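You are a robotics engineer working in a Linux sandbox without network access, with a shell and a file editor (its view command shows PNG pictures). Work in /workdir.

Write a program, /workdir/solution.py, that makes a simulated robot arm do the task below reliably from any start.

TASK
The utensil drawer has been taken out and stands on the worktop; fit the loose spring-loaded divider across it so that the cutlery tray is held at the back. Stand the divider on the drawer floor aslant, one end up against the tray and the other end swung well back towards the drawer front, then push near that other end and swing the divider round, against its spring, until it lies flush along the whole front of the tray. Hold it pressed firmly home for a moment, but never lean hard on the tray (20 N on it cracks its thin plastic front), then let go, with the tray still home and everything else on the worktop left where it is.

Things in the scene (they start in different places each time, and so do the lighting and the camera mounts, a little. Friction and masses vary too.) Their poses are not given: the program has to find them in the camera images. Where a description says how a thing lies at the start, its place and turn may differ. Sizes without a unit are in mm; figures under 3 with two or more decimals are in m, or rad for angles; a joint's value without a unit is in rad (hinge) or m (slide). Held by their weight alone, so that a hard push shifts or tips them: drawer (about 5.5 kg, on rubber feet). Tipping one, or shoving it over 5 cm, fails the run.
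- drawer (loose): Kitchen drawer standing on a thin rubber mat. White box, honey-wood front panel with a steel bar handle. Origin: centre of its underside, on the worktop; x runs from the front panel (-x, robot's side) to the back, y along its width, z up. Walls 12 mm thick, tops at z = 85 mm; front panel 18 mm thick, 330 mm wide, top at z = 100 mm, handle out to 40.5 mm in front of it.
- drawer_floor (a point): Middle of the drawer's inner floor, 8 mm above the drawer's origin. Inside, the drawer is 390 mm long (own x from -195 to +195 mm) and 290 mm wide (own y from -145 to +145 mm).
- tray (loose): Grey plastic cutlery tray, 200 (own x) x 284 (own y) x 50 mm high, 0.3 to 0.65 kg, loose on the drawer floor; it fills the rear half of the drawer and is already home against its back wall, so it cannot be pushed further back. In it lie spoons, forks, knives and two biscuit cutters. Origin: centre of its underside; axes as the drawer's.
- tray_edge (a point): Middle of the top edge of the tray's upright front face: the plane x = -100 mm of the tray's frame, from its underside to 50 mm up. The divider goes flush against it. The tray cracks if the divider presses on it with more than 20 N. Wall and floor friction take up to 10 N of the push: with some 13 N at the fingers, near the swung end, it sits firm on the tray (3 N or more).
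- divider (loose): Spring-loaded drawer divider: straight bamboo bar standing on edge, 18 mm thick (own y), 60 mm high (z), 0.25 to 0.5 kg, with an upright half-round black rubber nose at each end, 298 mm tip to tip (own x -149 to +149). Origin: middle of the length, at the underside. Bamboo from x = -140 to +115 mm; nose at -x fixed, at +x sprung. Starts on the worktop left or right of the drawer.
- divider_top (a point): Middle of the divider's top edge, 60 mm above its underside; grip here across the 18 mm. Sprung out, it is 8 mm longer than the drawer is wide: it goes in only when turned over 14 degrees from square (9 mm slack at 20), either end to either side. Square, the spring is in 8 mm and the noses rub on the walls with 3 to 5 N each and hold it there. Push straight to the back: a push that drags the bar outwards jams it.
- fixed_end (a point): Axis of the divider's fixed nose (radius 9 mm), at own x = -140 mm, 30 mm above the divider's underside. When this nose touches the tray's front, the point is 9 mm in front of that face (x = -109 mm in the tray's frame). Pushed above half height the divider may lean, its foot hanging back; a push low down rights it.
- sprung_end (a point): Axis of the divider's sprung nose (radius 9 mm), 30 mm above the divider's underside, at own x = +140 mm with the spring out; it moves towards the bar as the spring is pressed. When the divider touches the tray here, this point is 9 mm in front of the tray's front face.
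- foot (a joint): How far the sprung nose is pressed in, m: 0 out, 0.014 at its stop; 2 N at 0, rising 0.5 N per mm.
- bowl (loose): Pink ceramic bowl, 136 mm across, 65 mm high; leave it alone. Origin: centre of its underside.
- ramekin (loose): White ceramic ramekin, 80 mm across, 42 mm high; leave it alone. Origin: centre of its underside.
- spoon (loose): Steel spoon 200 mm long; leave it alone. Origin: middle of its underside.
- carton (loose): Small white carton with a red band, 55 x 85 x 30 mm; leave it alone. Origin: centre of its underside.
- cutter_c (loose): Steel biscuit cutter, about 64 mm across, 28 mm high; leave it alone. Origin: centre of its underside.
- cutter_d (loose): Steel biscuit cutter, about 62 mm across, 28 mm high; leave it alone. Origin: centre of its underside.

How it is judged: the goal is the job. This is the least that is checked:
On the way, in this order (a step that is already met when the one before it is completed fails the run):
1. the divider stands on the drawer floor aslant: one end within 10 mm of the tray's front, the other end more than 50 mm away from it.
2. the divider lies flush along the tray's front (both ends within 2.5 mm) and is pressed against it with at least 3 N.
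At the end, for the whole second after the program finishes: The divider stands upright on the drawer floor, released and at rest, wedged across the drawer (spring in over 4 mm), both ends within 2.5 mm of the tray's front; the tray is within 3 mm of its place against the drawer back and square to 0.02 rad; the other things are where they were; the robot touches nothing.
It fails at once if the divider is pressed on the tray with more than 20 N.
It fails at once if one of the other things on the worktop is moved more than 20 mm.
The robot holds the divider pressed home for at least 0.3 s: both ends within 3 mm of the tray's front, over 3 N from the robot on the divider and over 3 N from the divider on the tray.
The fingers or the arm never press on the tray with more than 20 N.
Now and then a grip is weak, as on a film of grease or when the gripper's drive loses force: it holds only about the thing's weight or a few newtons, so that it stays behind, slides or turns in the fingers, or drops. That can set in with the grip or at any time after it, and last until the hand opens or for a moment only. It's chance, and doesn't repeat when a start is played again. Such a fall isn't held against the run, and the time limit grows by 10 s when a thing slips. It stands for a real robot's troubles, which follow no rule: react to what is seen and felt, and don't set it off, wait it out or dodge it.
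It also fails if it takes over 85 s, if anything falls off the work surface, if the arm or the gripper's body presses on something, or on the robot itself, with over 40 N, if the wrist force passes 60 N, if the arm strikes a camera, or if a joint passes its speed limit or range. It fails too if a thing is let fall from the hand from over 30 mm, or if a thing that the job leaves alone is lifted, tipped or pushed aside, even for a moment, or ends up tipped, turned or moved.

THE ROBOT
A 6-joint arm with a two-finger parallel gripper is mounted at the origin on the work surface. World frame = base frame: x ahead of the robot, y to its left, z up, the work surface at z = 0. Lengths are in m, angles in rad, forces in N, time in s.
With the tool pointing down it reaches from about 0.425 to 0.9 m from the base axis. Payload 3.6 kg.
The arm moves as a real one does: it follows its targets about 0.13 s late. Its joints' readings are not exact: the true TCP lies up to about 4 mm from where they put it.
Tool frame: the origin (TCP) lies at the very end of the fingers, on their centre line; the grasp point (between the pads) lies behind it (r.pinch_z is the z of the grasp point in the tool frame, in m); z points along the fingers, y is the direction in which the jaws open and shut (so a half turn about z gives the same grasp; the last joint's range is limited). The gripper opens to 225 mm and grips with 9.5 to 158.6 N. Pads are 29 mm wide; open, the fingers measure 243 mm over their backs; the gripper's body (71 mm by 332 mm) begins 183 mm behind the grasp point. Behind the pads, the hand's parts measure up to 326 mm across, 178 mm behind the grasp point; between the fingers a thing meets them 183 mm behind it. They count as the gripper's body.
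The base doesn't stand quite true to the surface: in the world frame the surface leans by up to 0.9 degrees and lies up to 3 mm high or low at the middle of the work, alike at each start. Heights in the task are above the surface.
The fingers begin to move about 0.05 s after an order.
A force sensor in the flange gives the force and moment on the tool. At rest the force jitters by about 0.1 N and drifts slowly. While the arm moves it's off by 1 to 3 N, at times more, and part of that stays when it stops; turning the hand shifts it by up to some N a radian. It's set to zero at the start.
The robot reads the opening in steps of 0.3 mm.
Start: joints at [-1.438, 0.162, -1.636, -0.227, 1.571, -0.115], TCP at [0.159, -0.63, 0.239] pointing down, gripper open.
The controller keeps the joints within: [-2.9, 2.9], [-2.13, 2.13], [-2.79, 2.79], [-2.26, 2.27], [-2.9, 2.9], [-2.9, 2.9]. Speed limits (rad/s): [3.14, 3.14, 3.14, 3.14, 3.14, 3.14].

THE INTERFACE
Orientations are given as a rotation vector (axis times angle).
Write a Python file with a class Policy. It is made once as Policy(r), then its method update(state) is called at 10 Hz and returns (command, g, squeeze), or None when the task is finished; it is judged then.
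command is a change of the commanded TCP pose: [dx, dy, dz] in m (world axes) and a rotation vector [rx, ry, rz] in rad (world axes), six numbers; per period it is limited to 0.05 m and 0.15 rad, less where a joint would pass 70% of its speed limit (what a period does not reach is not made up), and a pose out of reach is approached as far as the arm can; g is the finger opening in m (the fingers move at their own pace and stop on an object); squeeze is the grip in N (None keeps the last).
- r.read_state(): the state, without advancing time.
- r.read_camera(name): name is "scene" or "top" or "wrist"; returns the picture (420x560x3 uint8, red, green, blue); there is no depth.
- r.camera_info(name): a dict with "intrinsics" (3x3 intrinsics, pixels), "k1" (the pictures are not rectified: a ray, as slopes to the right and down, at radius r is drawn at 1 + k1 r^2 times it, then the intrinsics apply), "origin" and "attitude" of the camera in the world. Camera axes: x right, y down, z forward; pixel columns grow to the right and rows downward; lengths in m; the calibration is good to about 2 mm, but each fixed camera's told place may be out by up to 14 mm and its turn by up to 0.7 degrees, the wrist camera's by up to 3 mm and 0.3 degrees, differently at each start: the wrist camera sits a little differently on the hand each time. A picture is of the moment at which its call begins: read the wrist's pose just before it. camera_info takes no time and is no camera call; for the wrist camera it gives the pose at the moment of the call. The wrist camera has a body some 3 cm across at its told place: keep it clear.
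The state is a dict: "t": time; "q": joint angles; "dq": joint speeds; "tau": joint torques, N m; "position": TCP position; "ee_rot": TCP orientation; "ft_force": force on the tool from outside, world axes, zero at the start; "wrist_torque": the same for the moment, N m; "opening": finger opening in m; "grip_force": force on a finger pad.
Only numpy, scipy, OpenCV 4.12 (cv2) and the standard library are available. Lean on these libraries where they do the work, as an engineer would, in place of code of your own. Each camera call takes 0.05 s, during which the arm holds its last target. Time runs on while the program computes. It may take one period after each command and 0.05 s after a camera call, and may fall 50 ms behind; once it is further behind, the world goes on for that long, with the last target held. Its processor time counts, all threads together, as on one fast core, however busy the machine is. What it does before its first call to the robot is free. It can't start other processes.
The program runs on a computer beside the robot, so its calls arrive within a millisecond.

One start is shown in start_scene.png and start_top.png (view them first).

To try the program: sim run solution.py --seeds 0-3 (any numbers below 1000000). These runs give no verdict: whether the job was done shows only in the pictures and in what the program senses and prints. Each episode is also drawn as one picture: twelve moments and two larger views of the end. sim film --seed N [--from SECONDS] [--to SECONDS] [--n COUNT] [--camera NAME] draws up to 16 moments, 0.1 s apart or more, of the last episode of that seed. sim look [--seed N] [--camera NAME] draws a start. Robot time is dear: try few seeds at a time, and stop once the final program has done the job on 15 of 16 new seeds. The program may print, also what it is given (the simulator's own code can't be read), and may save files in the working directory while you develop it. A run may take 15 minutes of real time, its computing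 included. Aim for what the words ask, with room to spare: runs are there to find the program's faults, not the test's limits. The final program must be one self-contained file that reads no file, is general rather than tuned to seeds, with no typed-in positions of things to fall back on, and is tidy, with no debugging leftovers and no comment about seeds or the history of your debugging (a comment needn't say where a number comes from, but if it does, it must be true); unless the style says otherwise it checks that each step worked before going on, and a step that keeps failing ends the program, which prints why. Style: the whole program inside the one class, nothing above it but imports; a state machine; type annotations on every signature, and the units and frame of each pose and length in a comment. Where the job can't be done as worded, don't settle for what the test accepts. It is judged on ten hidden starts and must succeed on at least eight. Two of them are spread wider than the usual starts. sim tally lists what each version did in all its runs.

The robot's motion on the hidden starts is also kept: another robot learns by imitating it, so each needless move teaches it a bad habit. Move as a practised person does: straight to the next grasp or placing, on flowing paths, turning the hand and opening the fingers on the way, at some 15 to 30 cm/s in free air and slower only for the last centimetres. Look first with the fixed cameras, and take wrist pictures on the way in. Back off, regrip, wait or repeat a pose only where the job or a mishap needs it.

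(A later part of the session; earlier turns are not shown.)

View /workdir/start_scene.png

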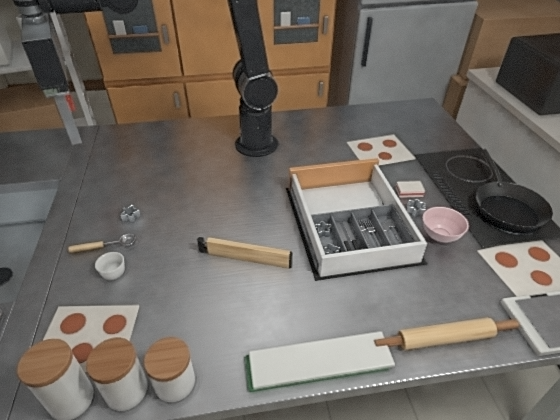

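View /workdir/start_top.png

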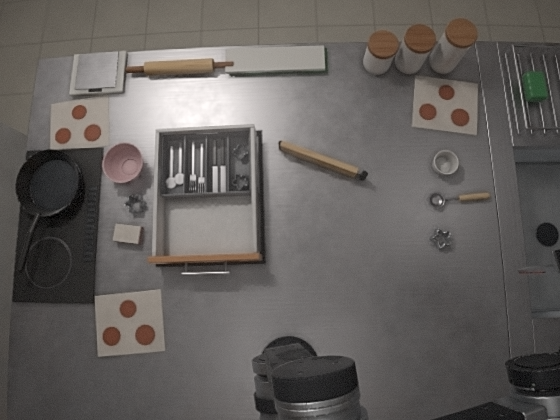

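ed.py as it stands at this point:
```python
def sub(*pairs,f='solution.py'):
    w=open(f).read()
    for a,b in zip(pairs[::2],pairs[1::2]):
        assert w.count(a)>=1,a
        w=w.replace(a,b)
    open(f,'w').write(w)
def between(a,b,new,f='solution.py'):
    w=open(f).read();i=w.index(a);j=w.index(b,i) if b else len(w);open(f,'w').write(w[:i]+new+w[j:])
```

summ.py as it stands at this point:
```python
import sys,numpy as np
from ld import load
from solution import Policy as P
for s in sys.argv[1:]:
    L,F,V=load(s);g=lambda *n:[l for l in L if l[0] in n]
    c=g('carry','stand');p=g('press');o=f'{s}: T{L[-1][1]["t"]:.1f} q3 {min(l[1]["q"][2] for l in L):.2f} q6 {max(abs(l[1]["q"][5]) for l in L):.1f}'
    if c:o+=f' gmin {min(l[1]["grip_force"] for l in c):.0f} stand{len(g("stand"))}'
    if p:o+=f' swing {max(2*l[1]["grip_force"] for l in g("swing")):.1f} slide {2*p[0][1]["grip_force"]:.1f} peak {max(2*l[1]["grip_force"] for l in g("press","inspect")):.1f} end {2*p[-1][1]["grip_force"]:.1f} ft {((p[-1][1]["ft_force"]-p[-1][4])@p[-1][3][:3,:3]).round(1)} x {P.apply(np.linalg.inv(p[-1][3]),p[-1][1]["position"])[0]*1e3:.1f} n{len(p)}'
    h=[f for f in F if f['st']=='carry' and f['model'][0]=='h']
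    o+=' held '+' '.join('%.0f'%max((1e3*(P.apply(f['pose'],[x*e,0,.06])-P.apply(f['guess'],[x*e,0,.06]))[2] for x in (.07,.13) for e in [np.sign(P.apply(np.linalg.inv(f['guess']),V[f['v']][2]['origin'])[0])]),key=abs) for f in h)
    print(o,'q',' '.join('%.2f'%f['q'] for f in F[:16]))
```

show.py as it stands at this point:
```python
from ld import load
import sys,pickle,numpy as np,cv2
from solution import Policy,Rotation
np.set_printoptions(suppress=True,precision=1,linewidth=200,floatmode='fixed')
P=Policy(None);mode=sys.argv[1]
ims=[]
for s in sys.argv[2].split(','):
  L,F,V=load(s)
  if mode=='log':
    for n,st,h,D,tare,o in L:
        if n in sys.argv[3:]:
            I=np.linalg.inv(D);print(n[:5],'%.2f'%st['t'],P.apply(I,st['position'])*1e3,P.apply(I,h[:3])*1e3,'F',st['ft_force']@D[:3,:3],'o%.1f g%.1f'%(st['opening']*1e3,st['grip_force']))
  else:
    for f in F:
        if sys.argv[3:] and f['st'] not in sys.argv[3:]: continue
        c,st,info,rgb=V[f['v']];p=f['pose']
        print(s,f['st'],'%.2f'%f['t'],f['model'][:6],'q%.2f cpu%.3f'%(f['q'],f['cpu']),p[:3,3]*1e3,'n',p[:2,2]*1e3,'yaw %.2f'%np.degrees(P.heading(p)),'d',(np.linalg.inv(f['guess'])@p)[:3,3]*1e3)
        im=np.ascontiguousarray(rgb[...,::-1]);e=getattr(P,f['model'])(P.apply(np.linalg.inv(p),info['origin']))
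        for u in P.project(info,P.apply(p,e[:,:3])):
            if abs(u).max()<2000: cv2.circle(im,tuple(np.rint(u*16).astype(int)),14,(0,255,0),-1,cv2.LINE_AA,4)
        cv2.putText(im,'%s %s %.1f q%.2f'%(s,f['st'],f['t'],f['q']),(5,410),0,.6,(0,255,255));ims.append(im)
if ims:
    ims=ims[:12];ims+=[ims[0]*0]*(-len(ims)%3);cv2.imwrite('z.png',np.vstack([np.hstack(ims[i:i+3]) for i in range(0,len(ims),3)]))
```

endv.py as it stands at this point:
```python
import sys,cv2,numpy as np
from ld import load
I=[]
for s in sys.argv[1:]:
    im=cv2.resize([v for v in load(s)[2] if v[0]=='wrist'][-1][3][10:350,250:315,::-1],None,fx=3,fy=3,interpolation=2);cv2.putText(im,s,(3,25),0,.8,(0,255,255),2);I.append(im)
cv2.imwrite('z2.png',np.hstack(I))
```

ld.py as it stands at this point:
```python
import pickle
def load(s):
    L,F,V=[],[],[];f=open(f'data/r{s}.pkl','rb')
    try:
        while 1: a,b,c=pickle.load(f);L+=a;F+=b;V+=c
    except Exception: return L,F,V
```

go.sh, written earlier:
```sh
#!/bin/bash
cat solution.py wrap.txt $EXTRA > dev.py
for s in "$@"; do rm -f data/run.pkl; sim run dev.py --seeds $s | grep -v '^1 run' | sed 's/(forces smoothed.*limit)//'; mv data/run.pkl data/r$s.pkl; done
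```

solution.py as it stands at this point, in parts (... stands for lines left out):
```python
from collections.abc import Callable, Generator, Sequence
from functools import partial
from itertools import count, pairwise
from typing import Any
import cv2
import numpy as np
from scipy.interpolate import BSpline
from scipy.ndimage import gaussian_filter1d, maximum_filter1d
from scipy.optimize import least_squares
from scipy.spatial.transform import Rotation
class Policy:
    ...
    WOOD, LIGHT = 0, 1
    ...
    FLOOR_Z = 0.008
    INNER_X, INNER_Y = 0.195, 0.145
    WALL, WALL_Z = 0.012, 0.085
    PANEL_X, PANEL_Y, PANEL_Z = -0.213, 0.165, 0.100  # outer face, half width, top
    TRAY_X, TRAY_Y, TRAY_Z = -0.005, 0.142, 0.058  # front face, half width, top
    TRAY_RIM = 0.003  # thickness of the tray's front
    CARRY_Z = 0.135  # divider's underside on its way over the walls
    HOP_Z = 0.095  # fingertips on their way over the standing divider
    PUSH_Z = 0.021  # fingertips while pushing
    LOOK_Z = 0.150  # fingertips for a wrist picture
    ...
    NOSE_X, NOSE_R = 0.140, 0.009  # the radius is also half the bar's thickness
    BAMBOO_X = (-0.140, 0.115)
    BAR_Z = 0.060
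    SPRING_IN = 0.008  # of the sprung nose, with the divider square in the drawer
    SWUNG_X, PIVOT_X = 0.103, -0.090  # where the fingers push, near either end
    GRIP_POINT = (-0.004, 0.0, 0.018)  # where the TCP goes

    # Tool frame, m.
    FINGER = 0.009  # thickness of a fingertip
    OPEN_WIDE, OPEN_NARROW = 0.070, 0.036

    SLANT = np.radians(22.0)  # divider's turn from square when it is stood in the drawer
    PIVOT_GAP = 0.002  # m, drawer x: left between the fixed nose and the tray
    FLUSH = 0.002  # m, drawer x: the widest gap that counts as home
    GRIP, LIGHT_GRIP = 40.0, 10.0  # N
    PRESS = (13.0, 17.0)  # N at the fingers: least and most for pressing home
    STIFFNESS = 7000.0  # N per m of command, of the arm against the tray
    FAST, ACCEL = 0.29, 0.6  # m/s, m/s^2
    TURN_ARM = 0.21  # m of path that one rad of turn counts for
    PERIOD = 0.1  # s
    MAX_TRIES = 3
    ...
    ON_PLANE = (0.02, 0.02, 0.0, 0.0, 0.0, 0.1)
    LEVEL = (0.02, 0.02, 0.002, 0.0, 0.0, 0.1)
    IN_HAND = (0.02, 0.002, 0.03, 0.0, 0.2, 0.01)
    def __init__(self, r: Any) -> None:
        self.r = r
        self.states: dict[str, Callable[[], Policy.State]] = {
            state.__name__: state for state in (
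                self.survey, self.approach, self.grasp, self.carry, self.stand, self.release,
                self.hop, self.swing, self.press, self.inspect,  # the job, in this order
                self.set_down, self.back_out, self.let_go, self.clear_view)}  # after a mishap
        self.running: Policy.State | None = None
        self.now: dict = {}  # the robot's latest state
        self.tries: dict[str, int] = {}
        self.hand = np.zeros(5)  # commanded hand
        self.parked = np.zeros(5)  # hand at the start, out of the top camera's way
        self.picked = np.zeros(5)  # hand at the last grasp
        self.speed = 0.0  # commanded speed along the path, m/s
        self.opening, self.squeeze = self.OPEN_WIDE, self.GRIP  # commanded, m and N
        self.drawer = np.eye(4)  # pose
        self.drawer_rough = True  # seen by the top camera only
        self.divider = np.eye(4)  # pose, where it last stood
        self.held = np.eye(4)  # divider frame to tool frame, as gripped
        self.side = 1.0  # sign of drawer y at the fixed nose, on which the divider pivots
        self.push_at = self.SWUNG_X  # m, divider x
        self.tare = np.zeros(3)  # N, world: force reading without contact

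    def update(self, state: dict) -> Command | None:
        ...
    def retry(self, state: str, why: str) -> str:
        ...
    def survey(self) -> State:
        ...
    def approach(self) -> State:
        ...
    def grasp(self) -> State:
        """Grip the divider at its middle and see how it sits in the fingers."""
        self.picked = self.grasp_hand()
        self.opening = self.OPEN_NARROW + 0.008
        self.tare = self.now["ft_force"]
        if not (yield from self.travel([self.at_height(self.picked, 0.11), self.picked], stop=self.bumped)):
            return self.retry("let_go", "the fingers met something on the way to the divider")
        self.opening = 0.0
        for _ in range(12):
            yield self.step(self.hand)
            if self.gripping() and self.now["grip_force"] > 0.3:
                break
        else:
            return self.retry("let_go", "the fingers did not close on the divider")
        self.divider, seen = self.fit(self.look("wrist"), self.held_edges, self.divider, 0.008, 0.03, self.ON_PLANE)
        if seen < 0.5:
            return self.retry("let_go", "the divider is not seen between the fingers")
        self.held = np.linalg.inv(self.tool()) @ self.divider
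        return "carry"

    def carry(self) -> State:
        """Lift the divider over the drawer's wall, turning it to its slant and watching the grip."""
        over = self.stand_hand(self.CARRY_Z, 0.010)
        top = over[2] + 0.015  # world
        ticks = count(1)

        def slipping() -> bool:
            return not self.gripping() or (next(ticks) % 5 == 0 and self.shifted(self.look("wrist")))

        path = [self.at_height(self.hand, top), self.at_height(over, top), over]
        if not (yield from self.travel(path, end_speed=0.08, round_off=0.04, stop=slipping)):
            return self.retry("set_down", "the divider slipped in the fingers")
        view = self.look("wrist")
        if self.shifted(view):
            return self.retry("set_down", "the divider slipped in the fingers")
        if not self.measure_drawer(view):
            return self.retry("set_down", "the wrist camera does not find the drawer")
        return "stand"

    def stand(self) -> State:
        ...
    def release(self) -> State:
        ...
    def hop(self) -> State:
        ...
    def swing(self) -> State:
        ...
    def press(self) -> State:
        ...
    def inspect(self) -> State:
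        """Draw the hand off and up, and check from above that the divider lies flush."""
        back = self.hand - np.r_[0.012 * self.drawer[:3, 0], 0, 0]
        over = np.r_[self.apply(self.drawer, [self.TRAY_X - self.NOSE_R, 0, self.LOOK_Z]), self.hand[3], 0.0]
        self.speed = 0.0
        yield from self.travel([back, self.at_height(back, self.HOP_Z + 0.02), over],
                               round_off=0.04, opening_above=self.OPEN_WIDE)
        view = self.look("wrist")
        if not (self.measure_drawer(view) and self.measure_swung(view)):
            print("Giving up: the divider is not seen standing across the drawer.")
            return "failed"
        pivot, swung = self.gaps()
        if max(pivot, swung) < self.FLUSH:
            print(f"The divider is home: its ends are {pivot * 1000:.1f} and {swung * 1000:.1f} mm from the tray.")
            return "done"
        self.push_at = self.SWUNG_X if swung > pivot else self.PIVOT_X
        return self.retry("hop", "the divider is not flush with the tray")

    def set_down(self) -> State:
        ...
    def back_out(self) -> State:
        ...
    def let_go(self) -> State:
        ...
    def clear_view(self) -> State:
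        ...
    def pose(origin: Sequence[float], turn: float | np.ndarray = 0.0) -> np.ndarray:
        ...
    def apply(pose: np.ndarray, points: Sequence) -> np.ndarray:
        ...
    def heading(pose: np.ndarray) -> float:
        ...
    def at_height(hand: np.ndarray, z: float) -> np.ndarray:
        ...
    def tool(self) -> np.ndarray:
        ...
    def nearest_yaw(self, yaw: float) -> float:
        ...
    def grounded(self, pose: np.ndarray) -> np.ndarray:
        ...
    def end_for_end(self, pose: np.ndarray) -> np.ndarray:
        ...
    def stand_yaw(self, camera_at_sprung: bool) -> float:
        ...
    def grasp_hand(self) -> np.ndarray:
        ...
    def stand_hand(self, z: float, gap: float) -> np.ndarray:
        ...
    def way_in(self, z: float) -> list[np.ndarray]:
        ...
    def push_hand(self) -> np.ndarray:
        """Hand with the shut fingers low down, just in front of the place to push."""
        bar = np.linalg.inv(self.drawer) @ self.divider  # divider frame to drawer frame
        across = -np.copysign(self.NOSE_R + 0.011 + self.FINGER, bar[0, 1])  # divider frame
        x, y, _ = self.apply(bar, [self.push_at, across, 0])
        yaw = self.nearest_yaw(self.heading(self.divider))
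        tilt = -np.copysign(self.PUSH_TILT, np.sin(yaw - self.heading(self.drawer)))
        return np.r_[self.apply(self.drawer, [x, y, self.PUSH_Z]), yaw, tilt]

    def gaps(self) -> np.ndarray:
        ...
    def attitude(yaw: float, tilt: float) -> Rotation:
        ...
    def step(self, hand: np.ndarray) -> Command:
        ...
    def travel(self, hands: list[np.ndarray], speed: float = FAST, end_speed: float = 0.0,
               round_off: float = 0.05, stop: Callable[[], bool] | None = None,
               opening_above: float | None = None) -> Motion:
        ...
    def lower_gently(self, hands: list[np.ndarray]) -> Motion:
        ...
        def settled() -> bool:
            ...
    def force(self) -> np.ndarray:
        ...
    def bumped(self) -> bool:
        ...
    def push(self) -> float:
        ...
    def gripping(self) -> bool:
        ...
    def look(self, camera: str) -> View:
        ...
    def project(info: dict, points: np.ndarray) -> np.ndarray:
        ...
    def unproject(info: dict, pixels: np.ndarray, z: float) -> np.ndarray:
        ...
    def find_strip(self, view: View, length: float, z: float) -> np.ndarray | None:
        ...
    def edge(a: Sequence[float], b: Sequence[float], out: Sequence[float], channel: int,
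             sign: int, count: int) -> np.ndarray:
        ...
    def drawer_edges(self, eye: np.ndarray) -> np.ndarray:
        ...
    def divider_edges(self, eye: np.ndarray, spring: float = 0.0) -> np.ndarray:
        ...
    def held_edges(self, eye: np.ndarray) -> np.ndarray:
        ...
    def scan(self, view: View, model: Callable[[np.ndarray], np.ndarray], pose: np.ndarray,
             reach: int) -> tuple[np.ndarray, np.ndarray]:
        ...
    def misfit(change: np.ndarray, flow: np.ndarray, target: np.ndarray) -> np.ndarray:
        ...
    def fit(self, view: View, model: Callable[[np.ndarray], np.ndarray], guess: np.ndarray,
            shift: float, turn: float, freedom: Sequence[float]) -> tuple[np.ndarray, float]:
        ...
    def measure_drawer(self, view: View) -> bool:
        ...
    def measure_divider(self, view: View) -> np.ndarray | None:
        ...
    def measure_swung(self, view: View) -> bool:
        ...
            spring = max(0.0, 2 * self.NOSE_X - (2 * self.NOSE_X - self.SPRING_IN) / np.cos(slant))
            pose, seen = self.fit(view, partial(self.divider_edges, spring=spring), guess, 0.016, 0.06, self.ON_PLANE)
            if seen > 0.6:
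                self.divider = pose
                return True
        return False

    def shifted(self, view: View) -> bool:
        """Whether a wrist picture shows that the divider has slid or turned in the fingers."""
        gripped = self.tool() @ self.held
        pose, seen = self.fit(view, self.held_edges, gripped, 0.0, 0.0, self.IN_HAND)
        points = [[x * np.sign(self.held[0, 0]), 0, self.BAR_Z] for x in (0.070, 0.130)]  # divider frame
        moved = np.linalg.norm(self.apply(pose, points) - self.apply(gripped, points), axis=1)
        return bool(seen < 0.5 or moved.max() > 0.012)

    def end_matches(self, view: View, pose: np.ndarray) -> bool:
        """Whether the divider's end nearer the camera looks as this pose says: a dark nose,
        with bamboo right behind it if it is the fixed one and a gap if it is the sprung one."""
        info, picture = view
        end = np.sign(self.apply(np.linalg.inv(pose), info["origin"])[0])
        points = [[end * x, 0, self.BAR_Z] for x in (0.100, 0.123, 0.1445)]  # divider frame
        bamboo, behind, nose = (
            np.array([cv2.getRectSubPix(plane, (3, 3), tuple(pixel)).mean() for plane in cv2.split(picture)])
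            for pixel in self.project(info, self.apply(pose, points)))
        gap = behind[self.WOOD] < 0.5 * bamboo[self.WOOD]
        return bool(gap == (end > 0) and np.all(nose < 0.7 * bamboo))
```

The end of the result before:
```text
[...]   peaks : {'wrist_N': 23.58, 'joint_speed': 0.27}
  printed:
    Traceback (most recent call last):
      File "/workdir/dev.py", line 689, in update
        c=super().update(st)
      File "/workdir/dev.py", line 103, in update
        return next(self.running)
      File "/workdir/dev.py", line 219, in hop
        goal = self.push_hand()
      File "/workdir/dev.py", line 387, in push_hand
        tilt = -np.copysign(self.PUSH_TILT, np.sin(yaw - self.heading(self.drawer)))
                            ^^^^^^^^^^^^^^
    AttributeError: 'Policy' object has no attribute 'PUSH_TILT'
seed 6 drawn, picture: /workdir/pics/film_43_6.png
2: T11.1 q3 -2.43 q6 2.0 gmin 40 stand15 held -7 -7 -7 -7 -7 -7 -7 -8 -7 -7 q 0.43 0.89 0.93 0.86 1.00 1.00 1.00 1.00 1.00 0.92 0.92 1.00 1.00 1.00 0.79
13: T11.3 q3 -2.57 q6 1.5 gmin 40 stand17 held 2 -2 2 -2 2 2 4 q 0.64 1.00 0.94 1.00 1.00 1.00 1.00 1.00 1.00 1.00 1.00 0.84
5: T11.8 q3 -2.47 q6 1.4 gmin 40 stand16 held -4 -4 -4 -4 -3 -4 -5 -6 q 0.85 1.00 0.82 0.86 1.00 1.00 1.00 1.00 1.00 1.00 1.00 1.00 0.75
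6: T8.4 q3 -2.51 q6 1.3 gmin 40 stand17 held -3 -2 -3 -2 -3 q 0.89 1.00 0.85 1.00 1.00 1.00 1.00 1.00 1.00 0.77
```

```bash
cd /workdir; python3 - <<'E'
from ed import *
sub("    PIVOT_GAP =","    PUSH_TILT = np.radians(4.0)  # lets the tips of the tapered fingers touch first\n    PIVOT_GAP =","40.0, 10.0","22.0, 10.0",
'''        self.divider, seen = self.fit(self.look("wrist"), self.held_edges, self.divider, 0.008''','''        view = self.look("wrist")
        self.divider, seen = self.fit(view, self.held_edges, self.divider, 0.008''',
'''@ self.divider
        return "carry"''','''@ self.divider
        self.marks = self.held_marks(view)
        return "carry"''',"        self.side = 1.0","        self.marks = np.zeros((2, 3))  # m, tool frame: held_marks() at the grasp\n        self.side = 1.0")
between("    def shifted(","    def end_matches(",'''    def held_marks(self, view: View) -> np.ndarray:
        """Where a wrist picture puts two points on top of the held divider (m, tool frame); NaN if nowhere."""
        tool = self.tool()
        pose, seen = self.fit(view, self.held_edges, tool @ self.held, 0.0, 0.0, self.IN_HAND)
        points = [[x * np.sign(self.held[0, 0]), 0, self.BAR_Z] for x in (0.070, 0.130)]  # divider frame
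        return self.apply(np.linalg.inv(tool) @ pose, points) if seen > 0.5 else np.full((2, 3), np.nan)

    def shifted(self, view: View) -> bool:
        """Whether a wrist picture shows that the divider has slid or turned in the fingers."""
        return not np.all(abs(self.held_marks(view) - self.marks) < 0.010)

''')
E
python3 - <<'E'
import re;from solution import *
P=Policy(None);print([a for a in set(re.findall(r'self\.(\w+)',open('solution.py').read())) if not hasattr(P,a)])
E
./go.sh 2 13 5 6 7 8 | grep -v -e drawn -e printed; python3 summ.py 2 13 5 6 7 8 | sed 's/ q .*//'
```

```text
[]
seed 2: ran (18.75 s)
  peaks : {'wrist_N': 19.38, 'joint_speed': 0.33}
    The divider is home: its ends are 1.4 and 1.2 mm from the tray.
seed 13: ran (22.55 s)
  peaks : {'wrist_N': 24.44, 'joint_speed': 0.34}
    Trying again: the divider slipped in the fingers.
    The divider is home: its ends are 0.7 and 0.3 mm from the tray.
seed 5: ran (20.75 s)
  peaks : {'wrist_N': 19.34, 'joint_speed': 0.3}
    The divider is home: its ends are 0.3 and 0.1 mm from the tray.
seed 6: ran (16.1 s)
  peaks : {'wrist_N': 22.77, 'joint_speed': 0.33}
    The divider is home: its ends are 0.5 and 1.3 mm from the tray.
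seed 7: ran (19.4 s)
  peaks : {'wrist_N': 17.34, 'joint_speed': 0.27}
    The divider is home: its ends are 0.7 and 0.6 mm from the tray.
seed 8: ran (16.9 s)
  peaks : {'wrist_N': 20.91, 'joint_speed': 0.29}
    The divider is home: its ends are 1.7 and 1.0 mm from the tray.
2: T17.4 q3 -2.51 q6 2.0 gmin 22 stand15 swing 6.5 slide 6.0 peak 15.7 end 15.7 ft [-15.9   7.4   9.7] x -34.0 n17 held -7 -7 -7 -7 -7 -7 -7 -8 -8 -8
13: T21.2 q3 -2.72 q6 1.5 gmin 22 stand18 swing 5.0 slide 4.7 peak 16.0 end 16.0 ft [-17.1  -4.9  12.9] x -27.9 n20 held -32 2 2 2 -2 2 2 4
5: T19.4 q3 -2.58 q6 1.4 gmin 22 stand16 swing 6.4 slide 6.0 peak 15.9 end 15.9 ft [-17.9  -6.2   9.8] x -28.2 n28 held -4 -4 -4 -4 -3 -4 -5 -6
6: T14.8 q3 -2.66 q6 1.9 gmin 22 stand17 swing 6.6 slide 6.2 peak 17.6 end 17.6 ft [-17.    4.4  12.6] x -31.0 n16 held -3 -3 -3 -2 -2
7: T18.1 q3 -2.45 q6 1.4 gmin 22 stand18 swing 6.2 slide 5.8 peak 14.5 end 14.5 ft [-15.1  -3.3   8.7] x -31.3 n20 held 3 2 2 2 3 2 2
8: T15.6 q3 -2.52 q6 1.9 gmin 22 stand15 swing 5.9 slide 5.4 peak 16.3 end 16.3 ft [-13.8   3.4  11.8] x -31.6 n17 held -3 -3 -3 3 -3 -3 -6
```

```bash
cd /workdir; python3 show.py fit 13 | head -8; python3 show.py log 13 grasp carry set_down let_go approach| sed -n '52,95p'; ./go.sh >/dev/null; python3 endv.py 2 13 5 6 7 8; python3 - <<'E'
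from ld import *;from solution import *
for s in (2,13,5,6,7,8):
    L,F,V=load(s);p=[l for l in L if l[0]=='press'];w=[l for l in L if l[0]=='swing'][-1];I=np.linalg.inv(w[3])
    print(s,(Policy.apply(I,p[-1][1]['position'])-Policy.apply(I,w[2][:3]))[0]*1e3)
E
```

View /workdir/z.png

View /workdir/z2.png

```text
13 survey 0.00 drawer q0.64 cpu0.024 [ 492.9 -150.9    0.0] n [0.0 0.0] yaw -4.29 d [-0.3 -0.6  0.0]
13 approach 4.25 divide q1.00 cpu0.020 [576.0 221.9   0.0] n [0.0 0.0] yaw 37.29 d [-19.2  -0.5   0.0]
13 approach 4.25 divide q0.94 cpu0.012 [575.8 221.8   0.0] n [0.0 0.0] yaw -142.72 d [-5.6  0.5  0.0]
13 grasp 5.70 held_e q1.00 cpu0.008 [577.6 220.5   0.0] n [0.0 0.0] yaw 37.24 d [ 0.4 -2.1  0.0]
13 grasp 5.70 held_e q1.00 cpu0.004 [575.3 219.0   5.8] n [47.2 35.8] yaw 37.14 d [-2.7  0.2  5.8]
13 carry 6.25 held_e q0.94 cpu0.008 [566.2 214.6   6.7] n [21.3 10.5] yaw 37.09 d [ -7.5   0.0 -30.8]
13 approach 7.30 divide q1.00 cpu0.020 [571.2 218.2   0.0] n [0.0 0.0] yaw 37.26 d [-4.1  1.0  0.0]
13 approach 7.30 divide q0.97 cpu0.016 [557.8 208.1   0.0] n [0.0 0.0] yaw -142.74 d [-4.1 -1.0  0.0]
grasp 5.20 [ 65.8 391.6  36.2] [ 65.9 388.6  19.3] F [ 5.1 -2.0  0.3] o43.9 g0.0
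grasp 5.30 [ 65.9 390.7  28.3] [ 65.9 388.6  18.0] F [ 5.3 -2.5 -0.2] o43.9 g0.0
grasp 5.40 [ 65.9 389.7  22.8] [ 65.9 388.6  18.0] F [ 4.9 -3.5 -0.2] o43.9 g0.0
grasp 5.50 [ 65.9 389.0  20.1] [ 65.9 388.6  18.0] F [ 5.1 -2.7  0.2] o41.1 g0.0
grasp 5.60 [ 66.1 388.6  19.2] [ 65.9 388.6  18.0] F [ 5.4 -3.1  0.7] o29.4 g0.0
carry 5.70 [ 66.2 388.5  19.0] [ 65.9 388.6  21.0] F [ 5.8 -2.4  2.0] o18.0 g22.6
carry 5.85 [ 66.3 388.4  19.0] [ 65.9 388.6  30.0] F [ 4.0 -3.3  4.6] o18.0 g22.0
carry 5.95 [ 65.1 388.1  19.0] [ 65.9 388.6  45.0] F [ 7.2 -1.7 -1.1] o18.0 g22.0
carry 6.05 [ 60.4 386.5  22.9] [ 65.9 388.6  66.0] F [ 4.4 -3.8 -4.8] o18.0 g22.0
carry 6.15 [ 61.0 386.7  36.9] [ 65.9 388.6  92.9] F [ 6.0 -2.8 -3.7] o18.0 g22.0
set_d 6.25 [ 61.5 386.9  56.5] [ 65.9 388.6  92.9] F [ 5.4 -2.8 -3.5] o17.7 g22.0
let_g 6.40 [ 63.8 387.7  84.3] [ 65.9 388.6  92.9] F [ 6.5 -2.7  5.0] o1.3 g0.0
let_g 6.50 [ 63.5 387.6  88.3] [ 65.9 388.6  92.9] F [ 5.5 -3.4  0.2] o3.5 g0.0
let_g 6.60 [ 64.0 387.7  90.0] [ 65.9 388.6  94.8] F [ 5.1 -3.3 -0.2] o15.2 g0.0
let_g 6.70 [ 64.6 387.9  91.5] [ 65.9 388.6 100.3] F [ 5.1 -3.3 -0.7] o28.4 g0.0
let_g 6.80 [ 65.0 388.0  94.1] [ 65.9 388.6 109.6] F [ 4.8 -2.7 -1.3] o35.1 g0.0
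let_g 6.90 [ 65.5 387.9  99.6] [ 65.9 388.6 120.0] F [ 4.1 -3.2 -1.0] o36.0 g0.0
appro 7.00 [ 65.9 388.0 108.3] [ 65.7 387.9 130.0] F [ 5.9 -4.0 -0.3] o36.0 g0.0
appro 7.10 [ 66.1 388.1 118.5] [ 65.4 387.1 140.8] F [ 5.6 -3.5 -0.9] o38.9 g0.0
appro 7.20 [ 66.0 387.6 128.8] [ 65.2 386.5 150.0] F [ 5.0 -3.4  0.4] o50.6 g0.0
grasp 7.30 [ 69.5 388.9 139.1] [ 67.7 387.8 136.7] F [ 5.3 -2.9  0.9] o63.8 g0.0
grasp 7.45 [ 69.7 388.3 148.4] [ 66.2 387.0 118.4] F [ 5.7 -1.9 -2.0] o66.7 g0.0
grasp 7.55 [ 71.3 388.6 145.0] [ 65.4 386.6  97.5] F [ 5.9 -2.8  5.9] o55.3 g0.0
grasp 7.65 [ 70.7 388.1 129.8] [ 65.2 386.5  78.8] F [ 5.2 -2.7  2.8] o45.8 g0.0
grasp 7.75 [ 69.7 387.7 110.1] [ 65.2 386.5  62.7] F [ 5.4 -3.5  1.6] o44.2 g0.0
grasp 7.85 [ 69.3 387.4  91.1] [ 65.2 386.5  49.0] F [ 4.8 -3.0  0.5] o43.9 g0.0
grasp 7.95 [ 69.2 387.4  74.3] [ 65.2 386.5  37.9] F [ 5.7 -3.3 -0.1] o43.9 g0.0
grasp 8.05 [ 69.3 387.4  60.0] [ 65.2 386.5  29.2] F [ 5.0 -3.9  0.4] o43.9 g0.0
grasp 8.15 [ 69.4 387.4  48.2] [ 65.2 386.5  23.0] F [ 5.4 -2.6  0.2] o43.9 g0.0
grasp 8.25 [ 69.4 387.4  38.7] [ 65.2 386.5  19.2] F [ 5.1 -3.1  0.6] o43.9 g0.0
grasp 8.35 [ 68.3 387.1  30.0] [ 65.2 386.5  18.0] F [ 4.8 -2.9 -0.6] o43.9 g0.0
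grasp 8.45 [ 66.9 386.6  23.8] [ 65.2 386.5  18.0] F [ 5.7 -2.5 -0.2] o43.9 g0.0
grasp 8.55 [ 66.2 386.4  20.6] [ 65.2 386.5  18.0] F [ 5.3 -2.6 -0.1] o41.1 g0.0
grasp 8.65 [ 65.8 386.3  19.5] [ 65.2 386.5  18.0] F [ 5.3 -3.0  0.6] o29.4 g0.0
carry 8.75 [ 65.7 386.2  19.1] [ 65.2 386.5  21.0] F [ 4.9 -3.5  3.4] o18.0 g22.6
carry 8.90 [ 65.8 386.3  19.1] [ 65.2 386.5  30.0] F [ 4.3 -4.2  4.1] o18.0 g22.0
carry 9.00 [ 64.6 385.9  19.1] [ 65.2 386.5  45.0] F [ 7.2 -1.9 -2.1] o18.0 g22.0
carry 9.10 [ 59.6 384.3  22.9] [ 65.2 386.5  65.9] F [ 3.3 -3.9 -8.0] o18.0 g22.0
carry 9.20 [ 59.7 384.3  36.4] [ 65.2 386.5  92.7] F [ 4.9 -2.9 -7.1] o18.0 g22.0
carry 9.30 [ 60.3 384.5  56.0] [ 65.2 386.5 121.7] F [ 4.5 -3.3 -6.9] o18.0 g22.0
carry 9.45 [ 61.5 384.9  86.6] [ 64.4 384.3 150.2] F [ 5.2 -2.5 -5.6] o18.0 g22.0
carry 9.55 [ 60.8 384.5 109.4] [ 60.1 372.3 167.5] F [ 5.9 -3.7 -5.9] o18.0 g22.0
carry 9.65 [ 60.9 382.0 136.1] [ 54.3 356.3 169.1] F [ 6.5  0.2 -1.1] o18.0 g22.0
carry 9.75 [ 58.2 372.7 155.2] [ 48.5 340.4 169.1] F [ 5.1 -1.2  2.1] o18.0 g22.0
2 1.0537930663611639
13 4.252606959343486
5 5.290472510410094
6 1.6359069544263916
7 3.141016582488332
8 1.7868557396082396
```

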